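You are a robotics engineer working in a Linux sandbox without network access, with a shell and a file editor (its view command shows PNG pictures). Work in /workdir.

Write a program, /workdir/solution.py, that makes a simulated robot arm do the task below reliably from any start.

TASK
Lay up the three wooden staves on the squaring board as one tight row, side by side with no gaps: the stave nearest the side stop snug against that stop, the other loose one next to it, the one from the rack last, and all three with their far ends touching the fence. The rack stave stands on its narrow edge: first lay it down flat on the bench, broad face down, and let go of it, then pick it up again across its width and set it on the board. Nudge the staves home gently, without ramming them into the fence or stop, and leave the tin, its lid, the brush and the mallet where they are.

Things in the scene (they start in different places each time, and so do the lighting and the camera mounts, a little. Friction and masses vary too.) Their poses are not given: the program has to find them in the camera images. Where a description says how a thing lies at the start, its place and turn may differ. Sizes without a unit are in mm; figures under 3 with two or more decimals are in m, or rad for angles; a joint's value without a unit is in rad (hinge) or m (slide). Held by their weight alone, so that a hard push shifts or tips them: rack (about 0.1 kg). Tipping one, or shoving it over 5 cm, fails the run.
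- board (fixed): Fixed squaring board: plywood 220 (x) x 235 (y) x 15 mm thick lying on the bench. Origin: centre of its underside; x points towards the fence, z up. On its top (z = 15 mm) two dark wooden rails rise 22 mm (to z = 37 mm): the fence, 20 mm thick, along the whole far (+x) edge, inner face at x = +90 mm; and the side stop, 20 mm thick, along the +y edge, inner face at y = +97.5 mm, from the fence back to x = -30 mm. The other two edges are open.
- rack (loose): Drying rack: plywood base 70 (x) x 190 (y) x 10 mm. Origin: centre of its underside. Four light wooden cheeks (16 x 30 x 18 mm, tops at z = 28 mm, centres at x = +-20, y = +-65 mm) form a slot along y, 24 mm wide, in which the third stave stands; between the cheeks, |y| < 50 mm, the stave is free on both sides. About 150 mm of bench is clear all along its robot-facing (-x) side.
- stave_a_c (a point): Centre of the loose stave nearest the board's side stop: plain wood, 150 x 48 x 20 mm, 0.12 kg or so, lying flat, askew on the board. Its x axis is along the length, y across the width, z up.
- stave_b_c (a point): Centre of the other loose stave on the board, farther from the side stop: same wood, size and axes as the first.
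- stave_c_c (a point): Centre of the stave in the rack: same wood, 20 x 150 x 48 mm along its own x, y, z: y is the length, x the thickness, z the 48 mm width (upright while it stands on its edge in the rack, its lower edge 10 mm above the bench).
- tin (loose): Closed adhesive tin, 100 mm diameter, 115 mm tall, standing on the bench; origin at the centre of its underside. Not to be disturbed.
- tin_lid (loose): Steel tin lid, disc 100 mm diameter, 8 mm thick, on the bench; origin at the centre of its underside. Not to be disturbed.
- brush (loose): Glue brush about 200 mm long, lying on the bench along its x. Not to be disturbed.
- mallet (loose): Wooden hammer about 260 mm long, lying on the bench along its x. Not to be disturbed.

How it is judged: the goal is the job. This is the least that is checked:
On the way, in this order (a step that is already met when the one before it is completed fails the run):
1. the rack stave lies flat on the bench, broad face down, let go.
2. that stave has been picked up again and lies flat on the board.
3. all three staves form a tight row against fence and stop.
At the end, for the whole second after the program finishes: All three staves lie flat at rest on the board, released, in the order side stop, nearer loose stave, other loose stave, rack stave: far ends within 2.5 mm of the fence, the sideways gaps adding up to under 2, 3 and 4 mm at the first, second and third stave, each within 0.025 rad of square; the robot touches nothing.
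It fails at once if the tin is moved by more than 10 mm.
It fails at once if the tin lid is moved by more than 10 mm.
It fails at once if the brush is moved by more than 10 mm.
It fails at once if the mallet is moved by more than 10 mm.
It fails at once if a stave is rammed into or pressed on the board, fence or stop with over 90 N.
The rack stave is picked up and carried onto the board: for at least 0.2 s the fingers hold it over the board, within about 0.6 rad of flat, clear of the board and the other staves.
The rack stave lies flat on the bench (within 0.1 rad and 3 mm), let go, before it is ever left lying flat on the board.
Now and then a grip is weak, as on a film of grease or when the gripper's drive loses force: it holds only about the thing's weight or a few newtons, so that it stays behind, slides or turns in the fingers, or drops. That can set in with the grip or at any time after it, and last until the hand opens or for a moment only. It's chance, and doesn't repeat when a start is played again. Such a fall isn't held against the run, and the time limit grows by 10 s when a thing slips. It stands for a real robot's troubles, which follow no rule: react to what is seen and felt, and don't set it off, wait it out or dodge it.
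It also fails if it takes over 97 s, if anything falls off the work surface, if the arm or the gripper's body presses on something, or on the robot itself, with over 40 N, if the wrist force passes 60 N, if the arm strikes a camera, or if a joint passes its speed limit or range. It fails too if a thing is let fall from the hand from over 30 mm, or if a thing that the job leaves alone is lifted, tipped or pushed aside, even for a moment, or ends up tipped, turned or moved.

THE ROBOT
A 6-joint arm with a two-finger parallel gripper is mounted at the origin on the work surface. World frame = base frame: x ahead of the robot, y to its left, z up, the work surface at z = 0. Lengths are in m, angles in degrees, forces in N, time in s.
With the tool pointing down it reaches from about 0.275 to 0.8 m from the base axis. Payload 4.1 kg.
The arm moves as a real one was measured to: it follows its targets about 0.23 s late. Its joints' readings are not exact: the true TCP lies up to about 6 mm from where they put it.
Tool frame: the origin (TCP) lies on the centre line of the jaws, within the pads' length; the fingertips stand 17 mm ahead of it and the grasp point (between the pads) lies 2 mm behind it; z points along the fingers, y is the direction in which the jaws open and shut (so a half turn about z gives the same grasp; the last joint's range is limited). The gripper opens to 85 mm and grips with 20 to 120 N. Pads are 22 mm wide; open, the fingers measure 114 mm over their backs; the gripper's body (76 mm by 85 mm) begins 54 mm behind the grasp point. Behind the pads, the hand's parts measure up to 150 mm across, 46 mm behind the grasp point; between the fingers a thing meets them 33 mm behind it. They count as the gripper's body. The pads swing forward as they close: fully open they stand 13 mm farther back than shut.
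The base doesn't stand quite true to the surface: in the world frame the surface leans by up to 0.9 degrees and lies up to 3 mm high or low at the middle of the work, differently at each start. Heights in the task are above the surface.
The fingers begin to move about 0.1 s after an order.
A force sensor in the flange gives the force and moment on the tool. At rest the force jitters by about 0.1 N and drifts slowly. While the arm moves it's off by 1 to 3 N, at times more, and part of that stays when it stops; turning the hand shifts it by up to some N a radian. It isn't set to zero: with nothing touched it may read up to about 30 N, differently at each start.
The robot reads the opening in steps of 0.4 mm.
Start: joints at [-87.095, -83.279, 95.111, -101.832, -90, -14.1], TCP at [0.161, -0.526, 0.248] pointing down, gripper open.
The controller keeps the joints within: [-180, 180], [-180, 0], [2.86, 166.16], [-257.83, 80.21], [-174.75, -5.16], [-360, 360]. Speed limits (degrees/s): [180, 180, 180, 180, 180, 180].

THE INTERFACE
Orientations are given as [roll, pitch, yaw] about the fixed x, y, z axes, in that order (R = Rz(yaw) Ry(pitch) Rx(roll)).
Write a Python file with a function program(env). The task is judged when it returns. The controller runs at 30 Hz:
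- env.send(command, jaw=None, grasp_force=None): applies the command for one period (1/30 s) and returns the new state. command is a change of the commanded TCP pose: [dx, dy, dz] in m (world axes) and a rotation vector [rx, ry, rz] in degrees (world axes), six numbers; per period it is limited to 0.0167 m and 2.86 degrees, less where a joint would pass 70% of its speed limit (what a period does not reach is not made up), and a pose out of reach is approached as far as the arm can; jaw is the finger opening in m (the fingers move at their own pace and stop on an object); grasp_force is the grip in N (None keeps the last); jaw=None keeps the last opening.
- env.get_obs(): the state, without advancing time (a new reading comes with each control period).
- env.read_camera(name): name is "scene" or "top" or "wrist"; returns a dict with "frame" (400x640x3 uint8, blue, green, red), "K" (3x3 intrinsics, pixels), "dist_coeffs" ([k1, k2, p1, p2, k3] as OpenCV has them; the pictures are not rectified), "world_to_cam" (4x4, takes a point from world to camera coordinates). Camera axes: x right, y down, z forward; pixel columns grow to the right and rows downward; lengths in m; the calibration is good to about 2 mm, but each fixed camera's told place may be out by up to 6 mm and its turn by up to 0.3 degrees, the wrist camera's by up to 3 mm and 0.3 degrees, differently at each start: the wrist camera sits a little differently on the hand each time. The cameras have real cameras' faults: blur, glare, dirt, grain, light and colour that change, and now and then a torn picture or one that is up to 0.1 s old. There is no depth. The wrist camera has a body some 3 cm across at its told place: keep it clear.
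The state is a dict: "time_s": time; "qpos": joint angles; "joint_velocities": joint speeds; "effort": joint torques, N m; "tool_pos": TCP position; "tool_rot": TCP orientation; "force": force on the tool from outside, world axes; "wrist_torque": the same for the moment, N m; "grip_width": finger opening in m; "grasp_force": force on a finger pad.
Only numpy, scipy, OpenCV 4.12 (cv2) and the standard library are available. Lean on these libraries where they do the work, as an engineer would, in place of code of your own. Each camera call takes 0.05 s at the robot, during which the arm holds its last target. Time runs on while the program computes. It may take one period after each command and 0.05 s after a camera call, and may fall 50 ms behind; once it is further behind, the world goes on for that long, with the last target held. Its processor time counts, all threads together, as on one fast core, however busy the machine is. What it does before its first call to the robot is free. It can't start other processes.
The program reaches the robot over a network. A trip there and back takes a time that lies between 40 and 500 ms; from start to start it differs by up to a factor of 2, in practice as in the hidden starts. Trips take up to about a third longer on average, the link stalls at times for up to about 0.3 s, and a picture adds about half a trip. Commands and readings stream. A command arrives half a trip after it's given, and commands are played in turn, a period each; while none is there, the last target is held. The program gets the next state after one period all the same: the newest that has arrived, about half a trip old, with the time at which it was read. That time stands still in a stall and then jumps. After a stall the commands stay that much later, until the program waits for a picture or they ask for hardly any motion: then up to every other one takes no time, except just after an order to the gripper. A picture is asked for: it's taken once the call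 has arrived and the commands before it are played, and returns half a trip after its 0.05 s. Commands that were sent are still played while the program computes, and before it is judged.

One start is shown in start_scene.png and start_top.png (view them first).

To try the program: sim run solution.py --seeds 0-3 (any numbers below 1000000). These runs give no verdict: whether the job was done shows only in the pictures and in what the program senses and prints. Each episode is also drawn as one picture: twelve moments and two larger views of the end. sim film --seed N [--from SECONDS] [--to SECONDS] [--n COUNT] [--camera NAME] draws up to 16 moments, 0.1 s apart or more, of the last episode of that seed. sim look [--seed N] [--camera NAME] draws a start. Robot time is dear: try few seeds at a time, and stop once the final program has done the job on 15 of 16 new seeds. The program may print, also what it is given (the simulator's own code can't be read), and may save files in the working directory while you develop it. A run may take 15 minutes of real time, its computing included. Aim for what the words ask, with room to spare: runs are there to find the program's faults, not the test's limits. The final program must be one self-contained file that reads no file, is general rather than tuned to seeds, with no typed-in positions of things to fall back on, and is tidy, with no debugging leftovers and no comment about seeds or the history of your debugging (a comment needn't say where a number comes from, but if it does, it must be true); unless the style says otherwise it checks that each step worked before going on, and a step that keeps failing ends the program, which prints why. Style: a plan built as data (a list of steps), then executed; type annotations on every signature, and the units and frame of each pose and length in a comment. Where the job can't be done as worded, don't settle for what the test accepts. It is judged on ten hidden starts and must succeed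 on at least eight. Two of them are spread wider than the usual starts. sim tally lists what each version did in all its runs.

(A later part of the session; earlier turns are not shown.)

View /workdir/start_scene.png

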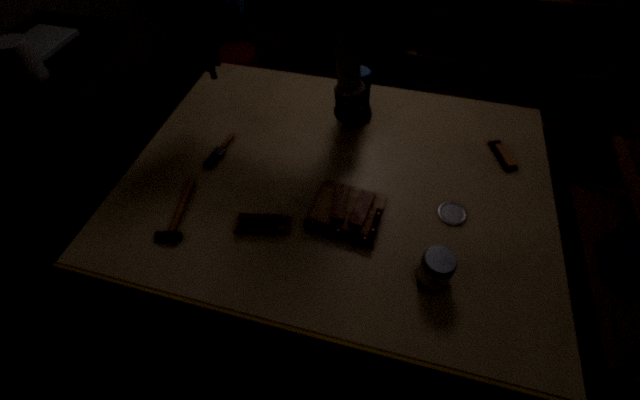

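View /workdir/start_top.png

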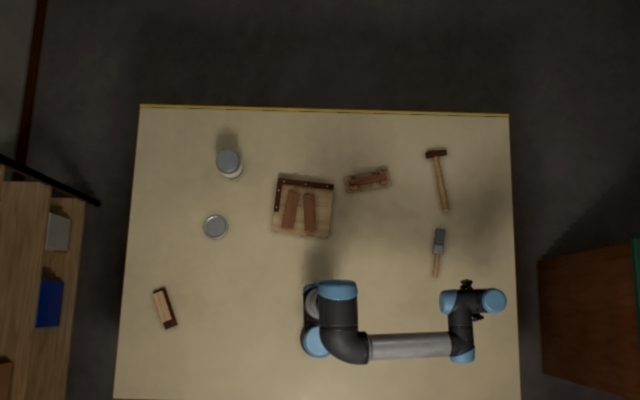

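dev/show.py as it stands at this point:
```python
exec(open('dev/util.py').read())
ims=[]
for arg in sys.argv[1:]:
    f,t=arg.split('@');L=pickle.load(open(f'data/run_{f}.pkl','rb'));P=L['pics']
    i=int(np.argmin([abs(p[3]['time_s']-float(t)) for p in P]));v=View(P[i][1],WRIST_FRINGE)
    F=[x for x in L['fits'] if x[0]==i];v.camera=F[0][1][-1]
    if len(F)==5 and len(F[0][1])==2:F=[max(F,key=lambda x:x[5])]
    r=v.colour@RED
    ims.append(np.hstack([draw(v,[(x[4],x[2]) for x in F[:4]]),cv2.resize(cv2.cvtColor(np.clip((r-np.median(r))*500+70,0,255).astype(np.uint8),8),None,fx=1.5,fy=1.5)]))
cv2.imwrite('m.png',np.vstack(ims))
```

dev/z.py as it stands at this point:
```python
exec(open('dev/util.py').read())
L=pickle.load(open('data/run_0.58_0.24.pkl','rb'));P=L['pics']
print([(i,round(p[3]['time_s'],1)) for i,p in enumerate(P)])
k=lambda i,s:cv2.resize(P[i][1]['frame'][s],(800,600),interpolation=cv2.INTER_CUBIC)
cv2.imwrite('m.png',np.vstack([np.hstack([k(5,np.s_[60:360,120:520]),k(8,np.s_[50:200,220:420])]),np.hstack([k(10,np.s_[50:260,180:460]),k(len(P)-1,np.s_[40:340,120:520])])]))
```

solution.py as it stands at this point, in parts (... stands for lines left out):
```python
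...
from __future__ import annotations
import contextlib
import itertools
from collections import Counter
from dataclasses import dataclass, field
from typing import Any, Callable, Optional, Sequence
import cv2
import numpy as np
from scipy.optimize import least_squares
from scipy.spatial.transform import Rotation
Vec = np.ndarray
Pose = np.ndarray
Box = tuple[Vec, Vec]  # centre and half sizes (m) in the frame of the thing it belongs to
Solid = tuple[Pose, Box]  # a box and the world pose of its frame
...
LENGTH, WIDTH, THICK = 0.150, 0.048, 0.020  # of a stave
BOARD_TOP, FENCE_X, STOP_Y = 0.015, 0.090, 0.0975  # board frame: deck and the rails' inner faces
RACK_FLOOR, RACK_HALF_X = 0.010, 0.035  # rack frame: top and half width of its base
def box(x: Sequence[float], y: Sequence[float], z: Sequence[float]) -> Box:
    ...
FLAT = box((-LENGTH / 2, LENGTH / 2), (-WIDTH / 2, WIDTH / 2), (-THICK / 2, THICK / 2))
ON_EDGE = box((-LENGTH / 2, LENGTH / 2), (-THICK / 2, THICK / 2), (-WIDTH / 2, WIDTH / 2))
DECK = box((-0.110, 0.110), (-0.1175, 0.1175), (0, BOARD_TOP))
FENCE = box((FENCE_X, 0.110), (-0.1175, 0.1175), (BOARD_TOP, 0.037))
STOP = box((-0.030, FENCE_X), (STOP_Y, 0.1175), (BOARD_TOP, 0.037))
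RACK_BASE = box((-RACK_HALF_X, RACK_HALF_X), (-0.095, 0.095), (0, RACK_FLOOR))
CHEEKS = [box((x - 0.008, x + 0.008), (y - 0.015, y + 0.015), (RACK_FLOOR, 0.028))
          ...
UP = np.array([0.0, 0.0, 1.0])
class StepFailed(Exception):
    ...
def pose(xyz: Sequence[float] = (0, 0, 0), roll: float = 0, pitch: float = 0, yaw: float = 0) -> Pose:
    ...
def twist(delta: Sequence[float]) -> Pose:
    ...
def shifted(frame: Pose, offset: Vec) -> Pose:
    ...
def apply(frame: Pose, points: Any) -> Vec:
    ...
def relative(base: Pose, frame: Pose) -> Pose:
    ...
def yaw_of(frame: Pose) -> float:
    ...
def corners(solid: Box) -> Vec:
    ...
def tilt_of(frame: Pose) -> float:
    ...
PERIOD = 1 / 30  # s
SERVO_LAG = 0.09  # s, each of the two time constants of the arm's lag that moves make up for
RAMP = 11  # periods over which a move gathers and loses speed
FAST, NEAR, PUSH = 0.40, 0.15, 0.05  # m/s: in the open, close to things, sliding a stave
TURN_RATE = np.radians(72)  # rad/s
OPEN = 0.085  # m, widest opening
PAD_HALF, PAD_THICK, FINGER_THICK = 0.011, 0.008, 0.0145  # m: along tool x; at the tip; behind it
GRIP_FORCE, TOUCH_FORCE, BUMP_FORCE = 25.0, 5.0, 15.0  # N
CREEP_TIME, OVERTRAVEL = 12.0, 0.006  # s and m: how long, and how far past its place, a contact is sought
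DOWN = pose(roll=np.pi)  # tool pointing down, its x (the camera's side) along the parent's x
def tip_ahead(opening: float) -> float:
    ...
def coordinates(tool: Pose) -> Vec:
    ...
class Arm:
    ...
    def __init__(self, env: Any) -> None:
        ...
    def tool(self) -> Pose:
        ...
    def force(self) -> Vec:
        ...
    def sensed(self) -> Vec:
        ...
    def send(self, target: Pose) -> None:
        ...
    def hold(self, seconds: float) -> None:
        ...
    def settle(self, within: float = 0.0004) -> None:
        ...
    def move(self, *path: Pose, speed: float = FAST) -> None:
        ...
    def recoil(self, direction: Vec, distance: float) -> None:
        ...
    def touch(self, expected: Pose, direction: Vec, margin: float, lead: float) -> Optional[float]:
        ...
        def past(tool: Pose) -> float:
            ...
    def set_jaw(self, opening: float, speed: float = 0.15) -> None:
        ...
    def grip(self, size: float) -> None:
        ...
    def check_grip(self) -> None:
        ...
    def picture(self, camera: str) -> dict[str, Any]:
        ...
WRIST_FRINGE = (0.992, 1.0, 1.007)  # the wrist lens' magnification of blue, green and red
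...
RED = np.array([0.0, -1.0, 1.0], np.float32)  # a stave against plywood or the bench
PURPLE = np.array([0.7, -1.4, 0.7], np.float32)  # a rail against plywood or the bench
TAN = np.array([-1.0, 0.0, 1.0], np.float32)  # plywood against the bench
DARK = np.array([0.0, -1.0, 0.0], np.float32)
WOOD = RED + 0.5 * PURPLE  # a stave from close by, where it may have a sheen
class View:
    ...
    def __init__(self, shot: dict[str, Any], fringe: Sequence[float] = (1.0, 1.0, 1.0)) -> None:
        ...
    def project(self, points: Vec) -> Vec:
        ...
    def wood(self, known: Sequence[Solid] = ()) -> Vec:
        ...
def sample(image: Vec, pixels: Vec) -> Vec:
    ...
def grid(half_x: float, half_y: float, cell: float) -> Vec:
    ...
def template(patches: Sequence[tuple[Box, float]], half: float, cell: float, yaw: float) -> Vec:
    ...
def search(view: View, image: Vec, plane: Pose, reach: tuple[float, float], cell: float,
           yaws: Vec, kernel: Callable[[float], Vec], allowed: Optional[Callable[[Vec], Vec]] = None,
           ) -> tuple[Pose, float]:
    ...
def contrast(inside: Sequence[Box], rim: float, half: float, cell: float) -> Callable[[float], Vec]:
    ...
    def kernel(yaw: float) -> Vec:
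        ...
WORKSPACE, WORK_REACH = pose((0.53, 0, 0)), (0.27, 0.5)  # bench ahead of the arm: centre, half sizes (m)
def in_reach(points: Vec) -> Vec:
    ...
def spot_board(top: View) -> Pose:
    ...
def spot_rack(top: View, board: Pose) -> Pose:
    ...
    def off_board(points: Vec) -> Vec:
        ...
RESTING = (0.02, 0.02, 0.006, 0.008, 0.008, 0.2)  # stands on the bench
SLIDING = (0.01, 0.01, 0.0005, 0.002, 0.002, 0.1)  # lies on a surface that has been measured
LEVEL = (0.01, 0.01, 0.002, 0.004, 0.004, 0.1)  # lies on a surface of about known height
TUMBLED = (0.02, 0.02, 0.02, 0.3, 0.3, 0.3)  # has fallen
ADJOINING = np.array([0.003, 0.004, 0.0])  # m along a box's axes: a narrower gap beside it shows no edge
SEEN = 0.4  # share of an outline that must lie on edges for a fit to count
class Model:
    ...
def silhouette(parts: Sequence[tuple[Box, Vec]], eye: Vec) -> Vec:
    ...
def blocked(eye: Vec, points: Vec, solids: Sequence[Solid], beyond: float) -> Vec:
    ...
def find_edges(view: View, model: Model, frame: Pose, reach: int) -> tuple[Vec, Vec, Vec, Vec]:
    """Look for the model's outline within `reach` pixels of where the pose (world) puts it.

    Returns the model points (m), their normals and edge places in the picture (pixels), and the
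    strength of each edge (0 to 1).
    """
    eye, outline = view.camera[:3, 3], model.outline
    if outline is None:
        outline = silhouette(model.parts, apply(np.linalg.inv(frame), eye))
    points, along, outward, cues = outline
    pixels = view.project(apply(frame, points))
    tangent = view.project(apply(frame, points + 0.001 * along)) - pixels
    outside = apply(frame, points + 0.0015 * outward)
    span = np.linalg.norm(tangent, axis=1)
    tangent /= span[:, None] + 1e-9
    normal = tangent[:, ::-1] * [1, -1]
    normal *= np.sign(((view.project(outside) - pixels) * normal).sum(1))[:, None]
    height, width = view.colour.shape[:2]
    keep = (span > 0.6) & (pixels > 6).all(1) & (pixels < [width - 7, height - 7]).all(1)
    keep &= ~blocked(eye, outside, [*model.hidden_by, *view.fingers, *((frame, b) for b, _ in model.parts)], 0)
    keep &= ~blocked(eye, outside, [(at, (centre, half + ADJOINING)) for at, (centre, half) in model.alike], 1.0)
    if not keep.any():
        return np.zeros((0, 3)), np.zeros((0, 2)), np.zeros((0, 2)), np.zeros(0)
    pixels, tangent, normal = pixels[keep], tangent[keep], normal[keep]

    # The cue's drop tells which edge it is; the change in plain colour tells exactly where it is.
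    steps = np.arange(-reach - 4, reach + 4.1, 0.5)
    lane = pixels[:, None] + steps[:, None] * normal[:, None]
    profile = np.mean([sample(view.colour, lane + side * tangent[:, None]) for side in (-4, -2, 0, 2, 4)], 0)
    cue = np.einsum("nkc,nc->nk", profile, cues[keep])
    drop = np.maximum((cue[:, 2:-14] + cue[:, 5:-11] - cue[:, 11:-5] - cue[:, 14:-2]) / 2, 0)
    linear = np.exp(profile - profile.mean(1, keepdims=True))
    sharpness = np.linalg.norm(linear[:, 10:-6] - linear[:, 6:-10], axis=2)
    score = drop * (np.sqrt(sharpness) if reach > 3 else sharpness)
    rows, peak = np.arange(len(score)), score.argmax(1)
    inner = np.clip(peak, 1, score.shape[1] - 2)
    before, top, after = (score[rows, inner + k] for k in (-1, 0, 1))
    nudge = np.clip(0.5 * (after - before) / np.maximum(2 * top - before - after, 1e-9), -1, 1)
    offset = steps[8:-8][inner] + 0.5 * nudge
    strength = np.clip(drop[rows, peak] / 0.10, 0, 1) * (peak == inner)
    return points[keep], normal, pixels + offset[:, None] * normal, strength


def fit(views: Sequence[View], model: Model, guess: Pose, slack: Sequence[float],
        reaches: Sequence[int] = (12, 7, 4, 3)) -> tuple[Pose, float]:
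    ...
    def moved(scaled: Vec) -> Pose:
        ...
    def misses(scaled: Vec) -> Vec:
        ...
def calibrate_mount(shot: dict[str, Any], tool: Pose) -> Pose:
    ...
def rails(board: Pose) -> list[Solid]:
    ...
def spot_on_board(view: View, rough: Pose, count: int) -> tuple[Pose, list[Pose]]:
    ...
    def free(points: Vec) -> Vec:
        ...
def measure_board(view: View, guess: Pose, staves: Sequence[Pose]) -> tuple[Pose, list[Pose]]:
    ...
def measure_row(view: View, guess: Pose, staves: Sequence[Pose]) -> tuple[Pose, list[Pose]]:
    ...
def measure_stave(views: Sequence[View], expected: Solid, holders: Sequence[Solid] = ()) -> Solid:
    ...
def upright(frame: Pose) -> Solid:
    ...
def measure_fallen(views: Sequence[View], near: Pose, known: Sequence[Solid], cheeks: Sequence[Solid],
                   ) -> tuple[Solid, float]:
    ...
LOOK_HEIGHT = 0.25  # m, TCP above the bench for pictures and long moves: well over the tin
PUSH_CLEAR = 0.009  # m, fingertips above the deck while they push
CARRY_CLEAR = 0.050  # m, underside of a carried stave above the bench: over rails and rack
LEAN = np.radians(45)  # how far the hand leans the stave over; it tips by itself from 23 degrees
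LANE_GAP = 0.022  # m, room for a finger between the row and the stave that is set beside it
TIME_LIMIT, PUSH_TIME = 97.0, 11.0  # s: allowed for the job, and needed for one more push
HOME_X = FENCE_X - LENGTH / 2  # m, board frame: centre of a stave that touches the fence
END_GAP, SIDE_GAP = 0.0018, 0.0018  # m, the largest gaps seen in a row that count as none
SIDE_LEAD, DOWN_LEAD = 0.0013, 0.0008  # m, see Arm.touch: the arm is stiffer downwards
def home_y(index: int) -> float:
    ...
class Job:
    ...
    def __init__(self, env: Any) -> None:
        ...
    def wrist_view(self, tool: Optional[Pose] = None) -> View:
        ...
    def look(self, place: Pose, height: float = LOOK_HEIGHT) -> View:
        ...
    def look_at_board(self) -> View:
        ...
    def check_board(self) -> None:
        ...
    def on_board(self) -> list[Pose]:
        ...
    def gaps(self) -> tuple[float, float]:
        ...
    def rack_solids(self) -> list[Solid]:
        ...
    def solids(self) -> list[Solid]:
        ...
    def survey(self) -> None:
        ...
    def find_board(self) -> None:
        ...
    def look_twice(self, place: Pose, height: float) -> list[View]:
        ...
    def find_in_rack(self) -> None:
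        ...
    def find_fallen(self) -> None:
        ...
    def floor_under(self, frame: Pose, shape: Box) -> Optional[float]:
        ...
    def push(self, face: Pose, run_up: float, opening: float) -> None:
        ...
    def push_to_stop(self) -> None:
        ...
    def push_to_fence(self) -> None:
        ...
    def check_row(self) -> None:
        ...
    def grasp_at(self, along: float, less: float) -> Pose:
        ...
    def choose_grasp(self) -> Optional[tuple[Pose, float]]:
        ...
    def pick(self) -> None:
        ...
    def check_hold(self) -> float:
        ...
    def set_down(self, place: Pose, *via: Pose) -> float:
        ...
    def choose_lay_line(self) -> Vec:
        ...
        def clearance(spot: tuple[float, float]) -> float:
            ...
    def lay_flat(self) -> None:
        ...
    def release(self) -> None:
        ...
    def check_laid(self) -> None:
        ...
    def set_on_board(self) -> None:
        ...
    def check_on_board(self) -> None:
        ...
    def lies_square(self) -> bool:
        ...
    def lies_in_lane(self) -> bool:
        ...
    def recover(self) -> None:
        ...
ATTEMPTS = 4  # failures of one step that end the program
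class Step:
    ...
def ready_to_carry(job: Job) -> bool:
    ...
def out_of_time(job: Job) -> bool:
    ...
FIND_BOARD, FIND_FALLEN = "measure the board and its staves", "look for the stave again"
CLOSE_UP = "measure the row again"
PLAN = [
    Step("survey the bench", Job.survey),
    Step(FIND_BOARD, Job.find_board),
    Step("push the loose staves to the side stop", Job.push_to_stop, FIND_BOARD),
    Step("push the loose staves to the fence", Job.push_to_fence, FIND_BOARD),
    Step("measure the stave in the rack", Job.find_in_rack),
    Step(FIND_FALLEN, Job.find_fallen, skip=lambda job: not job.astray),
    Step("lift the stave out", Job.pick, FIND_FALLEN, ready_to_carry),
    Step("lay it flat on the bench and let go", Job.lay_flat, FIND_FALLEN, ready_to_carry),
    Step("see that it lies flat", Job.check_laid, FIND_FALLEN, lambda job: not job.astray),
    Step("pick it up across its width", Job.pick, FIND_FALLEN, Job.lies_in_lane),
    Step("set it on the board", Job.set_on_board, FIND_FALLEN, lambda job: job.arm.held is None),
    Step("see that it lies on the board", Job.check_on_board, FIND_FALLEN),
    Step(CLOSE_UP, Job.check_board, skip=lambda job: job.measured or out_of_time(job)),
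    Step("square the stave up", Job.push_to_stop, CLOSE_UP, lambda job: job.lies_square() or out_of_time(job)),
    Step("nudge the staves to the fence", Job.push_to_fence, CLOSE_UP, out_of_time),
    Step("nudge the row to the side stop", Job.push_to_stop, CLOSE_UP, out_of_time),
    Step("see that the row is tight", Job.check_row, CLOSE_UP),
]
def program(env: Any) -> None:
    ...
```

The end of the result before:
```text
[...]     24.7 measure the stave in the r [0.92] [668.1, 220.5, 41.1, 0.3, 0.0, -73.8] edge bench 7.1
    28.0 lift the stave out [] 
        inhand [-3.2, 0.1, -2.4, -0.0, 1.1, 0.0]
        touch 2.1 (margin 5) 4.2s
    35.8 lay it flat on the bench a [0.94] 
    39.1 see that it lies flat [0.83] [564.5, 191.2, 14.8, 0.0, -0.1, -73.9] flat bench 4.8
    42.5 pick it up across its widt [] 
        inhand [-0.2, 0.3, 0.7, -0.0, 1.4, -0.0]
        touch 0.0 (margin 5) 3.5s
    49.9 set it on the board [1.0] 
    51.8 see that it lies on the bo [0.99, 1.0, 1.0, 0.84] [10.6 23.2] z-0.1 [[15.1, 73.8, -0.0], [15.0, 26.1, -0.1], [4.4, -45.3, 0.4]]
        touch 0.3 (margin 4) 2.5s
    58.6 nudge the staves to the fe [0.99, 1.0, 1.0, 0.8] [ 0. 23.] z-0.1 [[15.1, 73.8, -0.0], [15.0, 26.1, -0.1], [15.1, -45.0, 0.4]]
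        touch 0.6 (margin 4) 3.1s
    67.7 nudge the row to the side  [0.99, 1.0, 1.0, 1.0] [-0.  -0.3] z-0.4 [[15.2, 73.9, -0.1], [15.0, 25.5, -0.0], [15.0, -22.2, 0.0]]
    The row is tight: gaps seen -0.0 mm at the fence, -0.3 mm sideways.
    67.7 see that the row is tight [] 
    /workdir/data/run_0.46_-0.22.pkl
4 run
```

```bash
cd /workdir; python3 - <<'E'
import pickle,numpy as np
np.set_printoptions(precision=1,suppress=True,linewidth=250)
L=pickle.load(open('data/run_0.45_0.10.pkl','rb'));g=np.array(L['log'])
a,b,d,f=L['marks'][3]
w=g[a+28:b+2:5];print(np.c_[w[:,0],(w[:,6:7])*1e3,w[:,7:10]-f,w[:,10]*1e3,w[:,11]].T)
L=pickle.load(open('data/run_0.52_-0.31.pkl','rb'));g=np.array(L['log'])
w=g[-16:];print(np.c_[w[:,0],w[:,3]*1e3,(w[:,4:7])*1e3,w[:,7:10]-w[0,7:10],w[:,10]*1e3,w[:,11]].T)
E
python3 dev/show.py 0.58_-0.18@21.6 0.58_-0.18@39; sim film --seed 35 --from 55.3 --to 56.5 --n 4 --camera wrist; sim film --seed 7 --from 17.5 --to 21.5 --n 8 --camera wrist
```

View /workdir/m.png

```text
[[44.9 45.1 45.2 45.4 45.6 45.7 45.9 46.1 46.2 46.4 46.6 46.7 46.9 47.1 47.2 47.4 47.6 47.7 47.9 48.1 48.2 48.4 48.6 48.7 48.9 49. ]
 [38.6 38.6 38.3 37.9 37.4 37.1 36.6 36.2 35.9 35.5 35.1 34.6 34.2 33.8 33.4 33.1 32.8 32.5 32.2 31.9 31.6 31.3 31.  30.8 30.4 30.4]
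 [ 0.3  0.2 -0.  -0.2  0.1 -0.5 -0.3 -0.3 -0.1 -0.1  0.2  0.4  0.  -0.2  0.1 -1.2 -0.6 -0.5 -0.1 -0.3 -0.2 -0.5 -0.4 -0.4 -0.5  0.1]
 [-0.1 -0.1 -0.4 -0.4 -0.5 -0.6 -0.4 -0.1 -0.4 -0.6 -0.1 -0.5 -0.2 -0.4 -0.2 -0.6 -0.4 -0.5 -0.1 -0.3 -0.4 -0.  -0.2 -0.5 -0.4  0.1]
 [-0.6 -0.7 -0.6 -0.7 -0.8 -0.9 -0.7 -0.7 -0.5 -0.7 -0.5 -0.5 -0.2  0.1  0.1  3.9  4.1  4.   4.   3.8  3.8  4.4  4.1  4.3  4.4 -0.2]
 [47.4 47.4 47.4 47.4 47.4 47.4 47.4 47.4 47.4 47.4 47.4 47.4 47.4 47.4 47.4 47.4 47.4 47.4 47.4 47.4 47.4 47.4 47.4 47.4 47.4 47.4]
 [27.1 27.1 27.  27.  26.7 26.7 26.7 26.7 26.7 26.7 26.7 26.7 26.7 26.7 26.6 27.1 27.5 27.7 28.1 28.3 28.6 28.9 29.2 29.5 29.8 29.3]]
[[  55.9   55.9   56.    56.    56.    56.1   56.1   56.1   56.2   56.2   56.2   56.3   56.3   56.3   56.4   56.4]
 [  61.3   60.5   59.    56.6   53.6   50.    46.    41.9   37.7   33.8   30.3   27.6   25.8   24.6   24.1   24.2]
 [ 534.6  534.1  534.1  534.1  534.1  534.   534.   534.   534.   533.9  533.8  533.7  533.7  533.6  533.4  533.5]
 [-462.9 -462.4 -462.2 -462.2 -462.1 -462.  -461.9 -461.7 -461.5 -461.3 -460.8 -460.3 -459.8 -459.4 -458.3 -457.8]
 [  62.5   61.4   61.4   61.4   61.5   61.4   61.3   60.7   59.9   58.9   56.9   54.7   52.8   50.7   46.1   43.8]
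 [   0.     0.3    0.5    0.6    0.6    0.6    0.6    0.9    1.3    1.     1.     1.5    1.1    1.1    0.4   -5.9]
 [   0.    -0.8   -0.6   -0.7   -0.7   -1.1   -1.    -0.6   -0.4   -0.3   -0.9   -1.    -1.1   -1.3   -1.1    5.4]
 [   0.    -0.3    0.3    0.4    0.5    0.8    0.8    1.2    1.2    1.2    1.6    1.6    1.7    1.1    8.2   45. ]
 [  56.1   56.1   56.1   56.1   56.1   56.1   56.1   56.1   56.1   56.1   56.1   56.1   56.1   56.1   56.1   56.1]
 [   0.     0.     0.     0.     0.     0.     0.     0.     0.     0.     0.     0.     0.     0.     3.6   19.4]]
picture: /workdir/pics/part_2_35.png
picture: /workdir/pics/part_3_7.png
```

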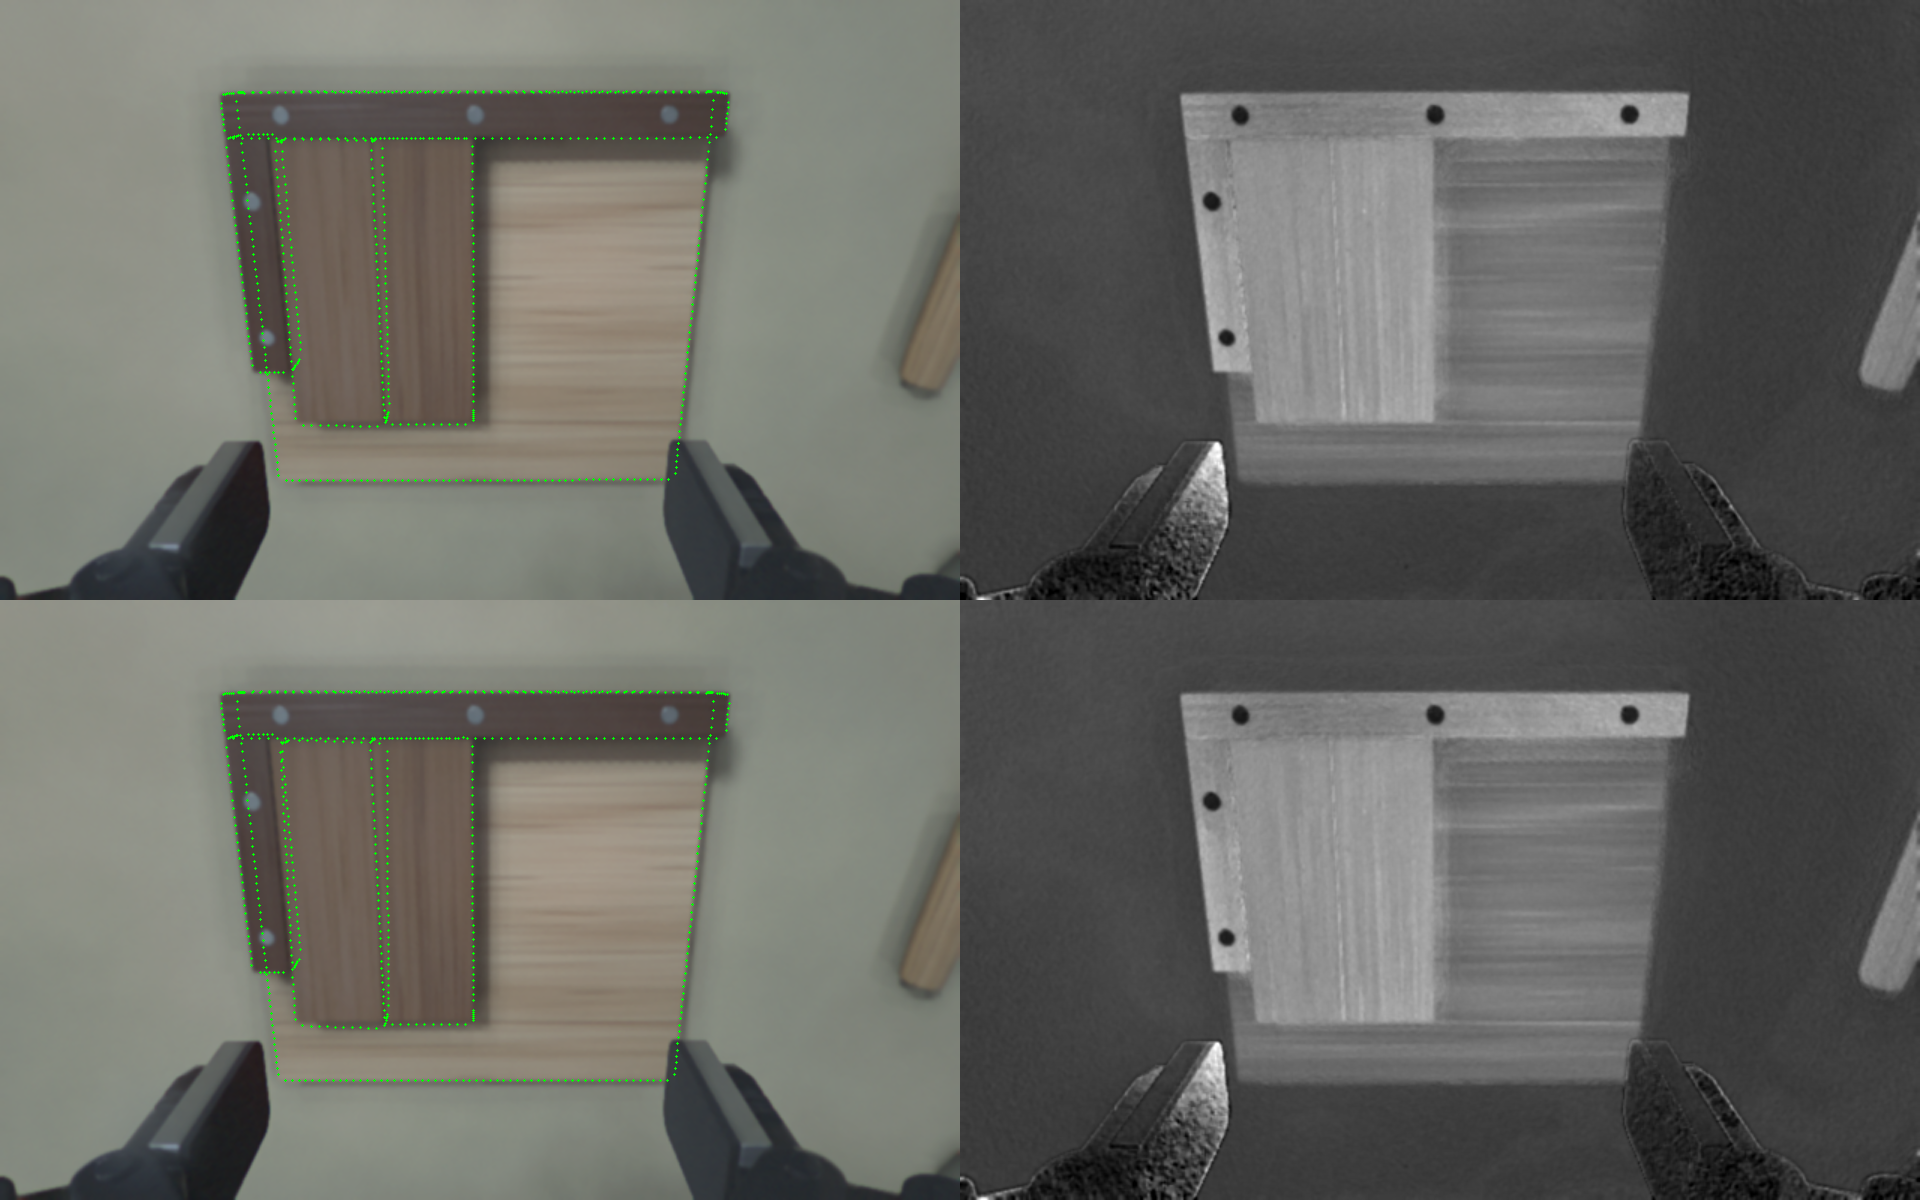

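```bash
cd /workdir; cat > dev/edge.py <<'E'
src=open('/workdir/solution.py').read();util=open('dev/util.py').read().split('\n',1)[1]
old="score = drop * (np.sqrt(sharpness) if reach > 3 else sharpness)"
fine="np.maximum(cue[:, 5:-11] - cue[:, 11:-5], 0)"
var={'cur':old,'cue':"score = drop",'fine':f"score = drop*{fine}",'fine.25':f"score = drop*{fine}*sharpness**.5"}
import pickle,glob
Ls={f:pickle.load(open(f,'rb')) for f in sorted(glob.glob('data/run*'))}
for k,new in var.items():
    exec(src.replace(old,new)+util);print(k)
    for f,L in Ls.items():
        out=[];su=[]
        for i,p in enumerate(L['pics']):
            F=[x for x in L['fits'] if x[0]==i]
            if not F or len(F[0][2])!=3 or p[3]['time_s']<18: continue
            v=View(p[1],WRIST_FRINGE);v.camera=F[0][1][0];B=F[0][4];S=[relative(B,x[4]) for x in F[1:4] if len(x[2])==1]
            t=p[2];v.fingers=[(t,box((-.013,.013),(s*.041,s*.06),(-.04,.007))) for s in(-1,1)]
            B=pose(B[:3,3],yaw=yaw_of(B));S=[B@(pose((.015,home_y(j),.025)) if j<2 else s) for j,s in enumerate(S)]
            f0=fit
            def fit(*a):
                r=f0(*a);su.append(r[1]);return r
            try: b,S=measure_board(v,B,S)
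            except StepFailed as e: print(e);continue
            finally: fit=f0
            S=[relative(b,s) for s in S];g=STOP_Y-len(S)*WIDTH-apply(S[-1],corners(FLAT))[:,1].min()
            out.append([S[0][0,3]*1e3-15,S[1][0,3]*1e3-15,g*1e3 if g<.01 else np.nan,b[2,3]*1e3,ps(b)[3],ps(b)[4]])
        print('  ',f[9:-4],np.nanmean(out,0).round(1),np.nanstd(out,0).round(1)[:4],np.round([np.min(su),np.mean(su)],2))
E
python3 dev/edge.py
```

```text
cur
   0.45_0.10 [ 0.6  0.5  0.3 -1.9 -0.2 -0.6] [0.3 0.3 0.3 0.2] [0.9  0.98]
   0.46_-0.22 [ 0.1 -0.  -0.2 -0.3  0.  -0.2] [0.  0.  0.1 0.1] [0.84 0.98]
   0.52_-0.31 [-0.3  0.   0.1  1.9  0.1  0. ] [0. 0. 0. 0.] [0.81 0.93]
   0.55_-0.32 [ 0.3  0.3 -0.7  8.7 -0.3 -0.3] [0.  0.1 0.2 0. ] [0.93 0.99]
   0.58_-0.18 [-2.9 -1.9 -0.2  2.7  0.  -0.4] [0.5 0.1 0.1 0. ] [0.47 0.85]
   0.64_0.10 [ 0.4  0.3 -0.6  2.9 -0.3 -0.5] [0.1 0.  0.2 0.1] [0.84 0.96]
cue
   0.45_0.10 [ 0.6  0.5  0.2 -2.  -0.2 -0.6] [0.3 0.3 0.2 0.2] [0.93 0.98]
   0.46_-0.22 [ 0.2  0.2  0.3 -0.2 -0.  -0.2] [0.1 0.  0.1 0.1] [0.88 0.97]
   0.52_-0.31 [-0.8 -0.2  0.7  1.7 -0.1  0. ] [0. 0. 0. 0.] [0.99 1.  ]
   0.55_-0.32 [ 0.8  0.6  0.3  9.  -0.2 -0.2] [0.1 0.1 0.2 0.1] [0.8  0.95]
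   0.58_-0.18 [-1.2 -0.6  0.1  3.4  0.1 -0.2] [0.2 0.1 0.1 0. ] [0.84 0.94]
   0.64_0.10 [ 0.8  0.5  0.2  3.  -0.3 -0.4] [0.1 0.2 0.2 0.2] [0.73 0.91]
fine
   0.45_0.10 [ 0.6  0.5  0.2 -2.  -0.2 -0.6] [0.3 0.3 0.2 0.2] [0.92 0.98]
   0.46_-0.22 [ 0.2  0.2  0.4 -0.3 -0.1 -0.2] [0.  0.  0.1 0.1] [0.9  0.98]
   0.52_-0.31 [-1.  -0.3  0.6  1.7 -0.1  0. ] [0. 0. 0. 0.] [0.97 0.99]
   0.55_-0.32 [ 0.7  0.5  0.3  8.9 -0.2 -0.2] [0.1 0.1 0.2 0. ] [0.79 0.95]
   0.58_-0.18 [-1.2 -0.8  0.1  3.3  0.1 -0.2] [0.1 0.1 0.1 0.1] [0.85 0.94]
   0.64_0.10 [ 0.8  0.5  0.1  3.  -0.3 -0.4] [0.1 0.2 0.2 0.2] [0.74 0.91]
fine.25
   0.45_0.10 [ 0.6  0.5  0.2 -2.  -0.2 -0.6] [0.3 0.3 0.2 0.2] [0.9  0.98]
   0.46_-0.22 [ 0.1  0.1  0.1 -0.3  0.  -0.2] [0.  0.  0.1 0.1] [0.95 0.99]
   0.52_-0.31 [-0.7 -0.1  0.5  1.7  0.   0. ] [0. 0. 0. 0.] [0.99 1.  ]
   0.55_-0.32 [ 0.5  0.4 -0.1  8.7 -0.3 -0.2] [0.  0.1 0.2 0. ] [0.88 0.98]
   0.58_-0.18 [-1.8 -1.3 -0.   2.9  0.1 -0.4] [0.1 0.1 0.1 0. ] [0.89 0.96]
   0.64_0.10 [ 0.6  0.4 -0.2  2.9 -0.3 -0.4] [0.1 0.2 0.3 0.1] [0.75 0.94]
```

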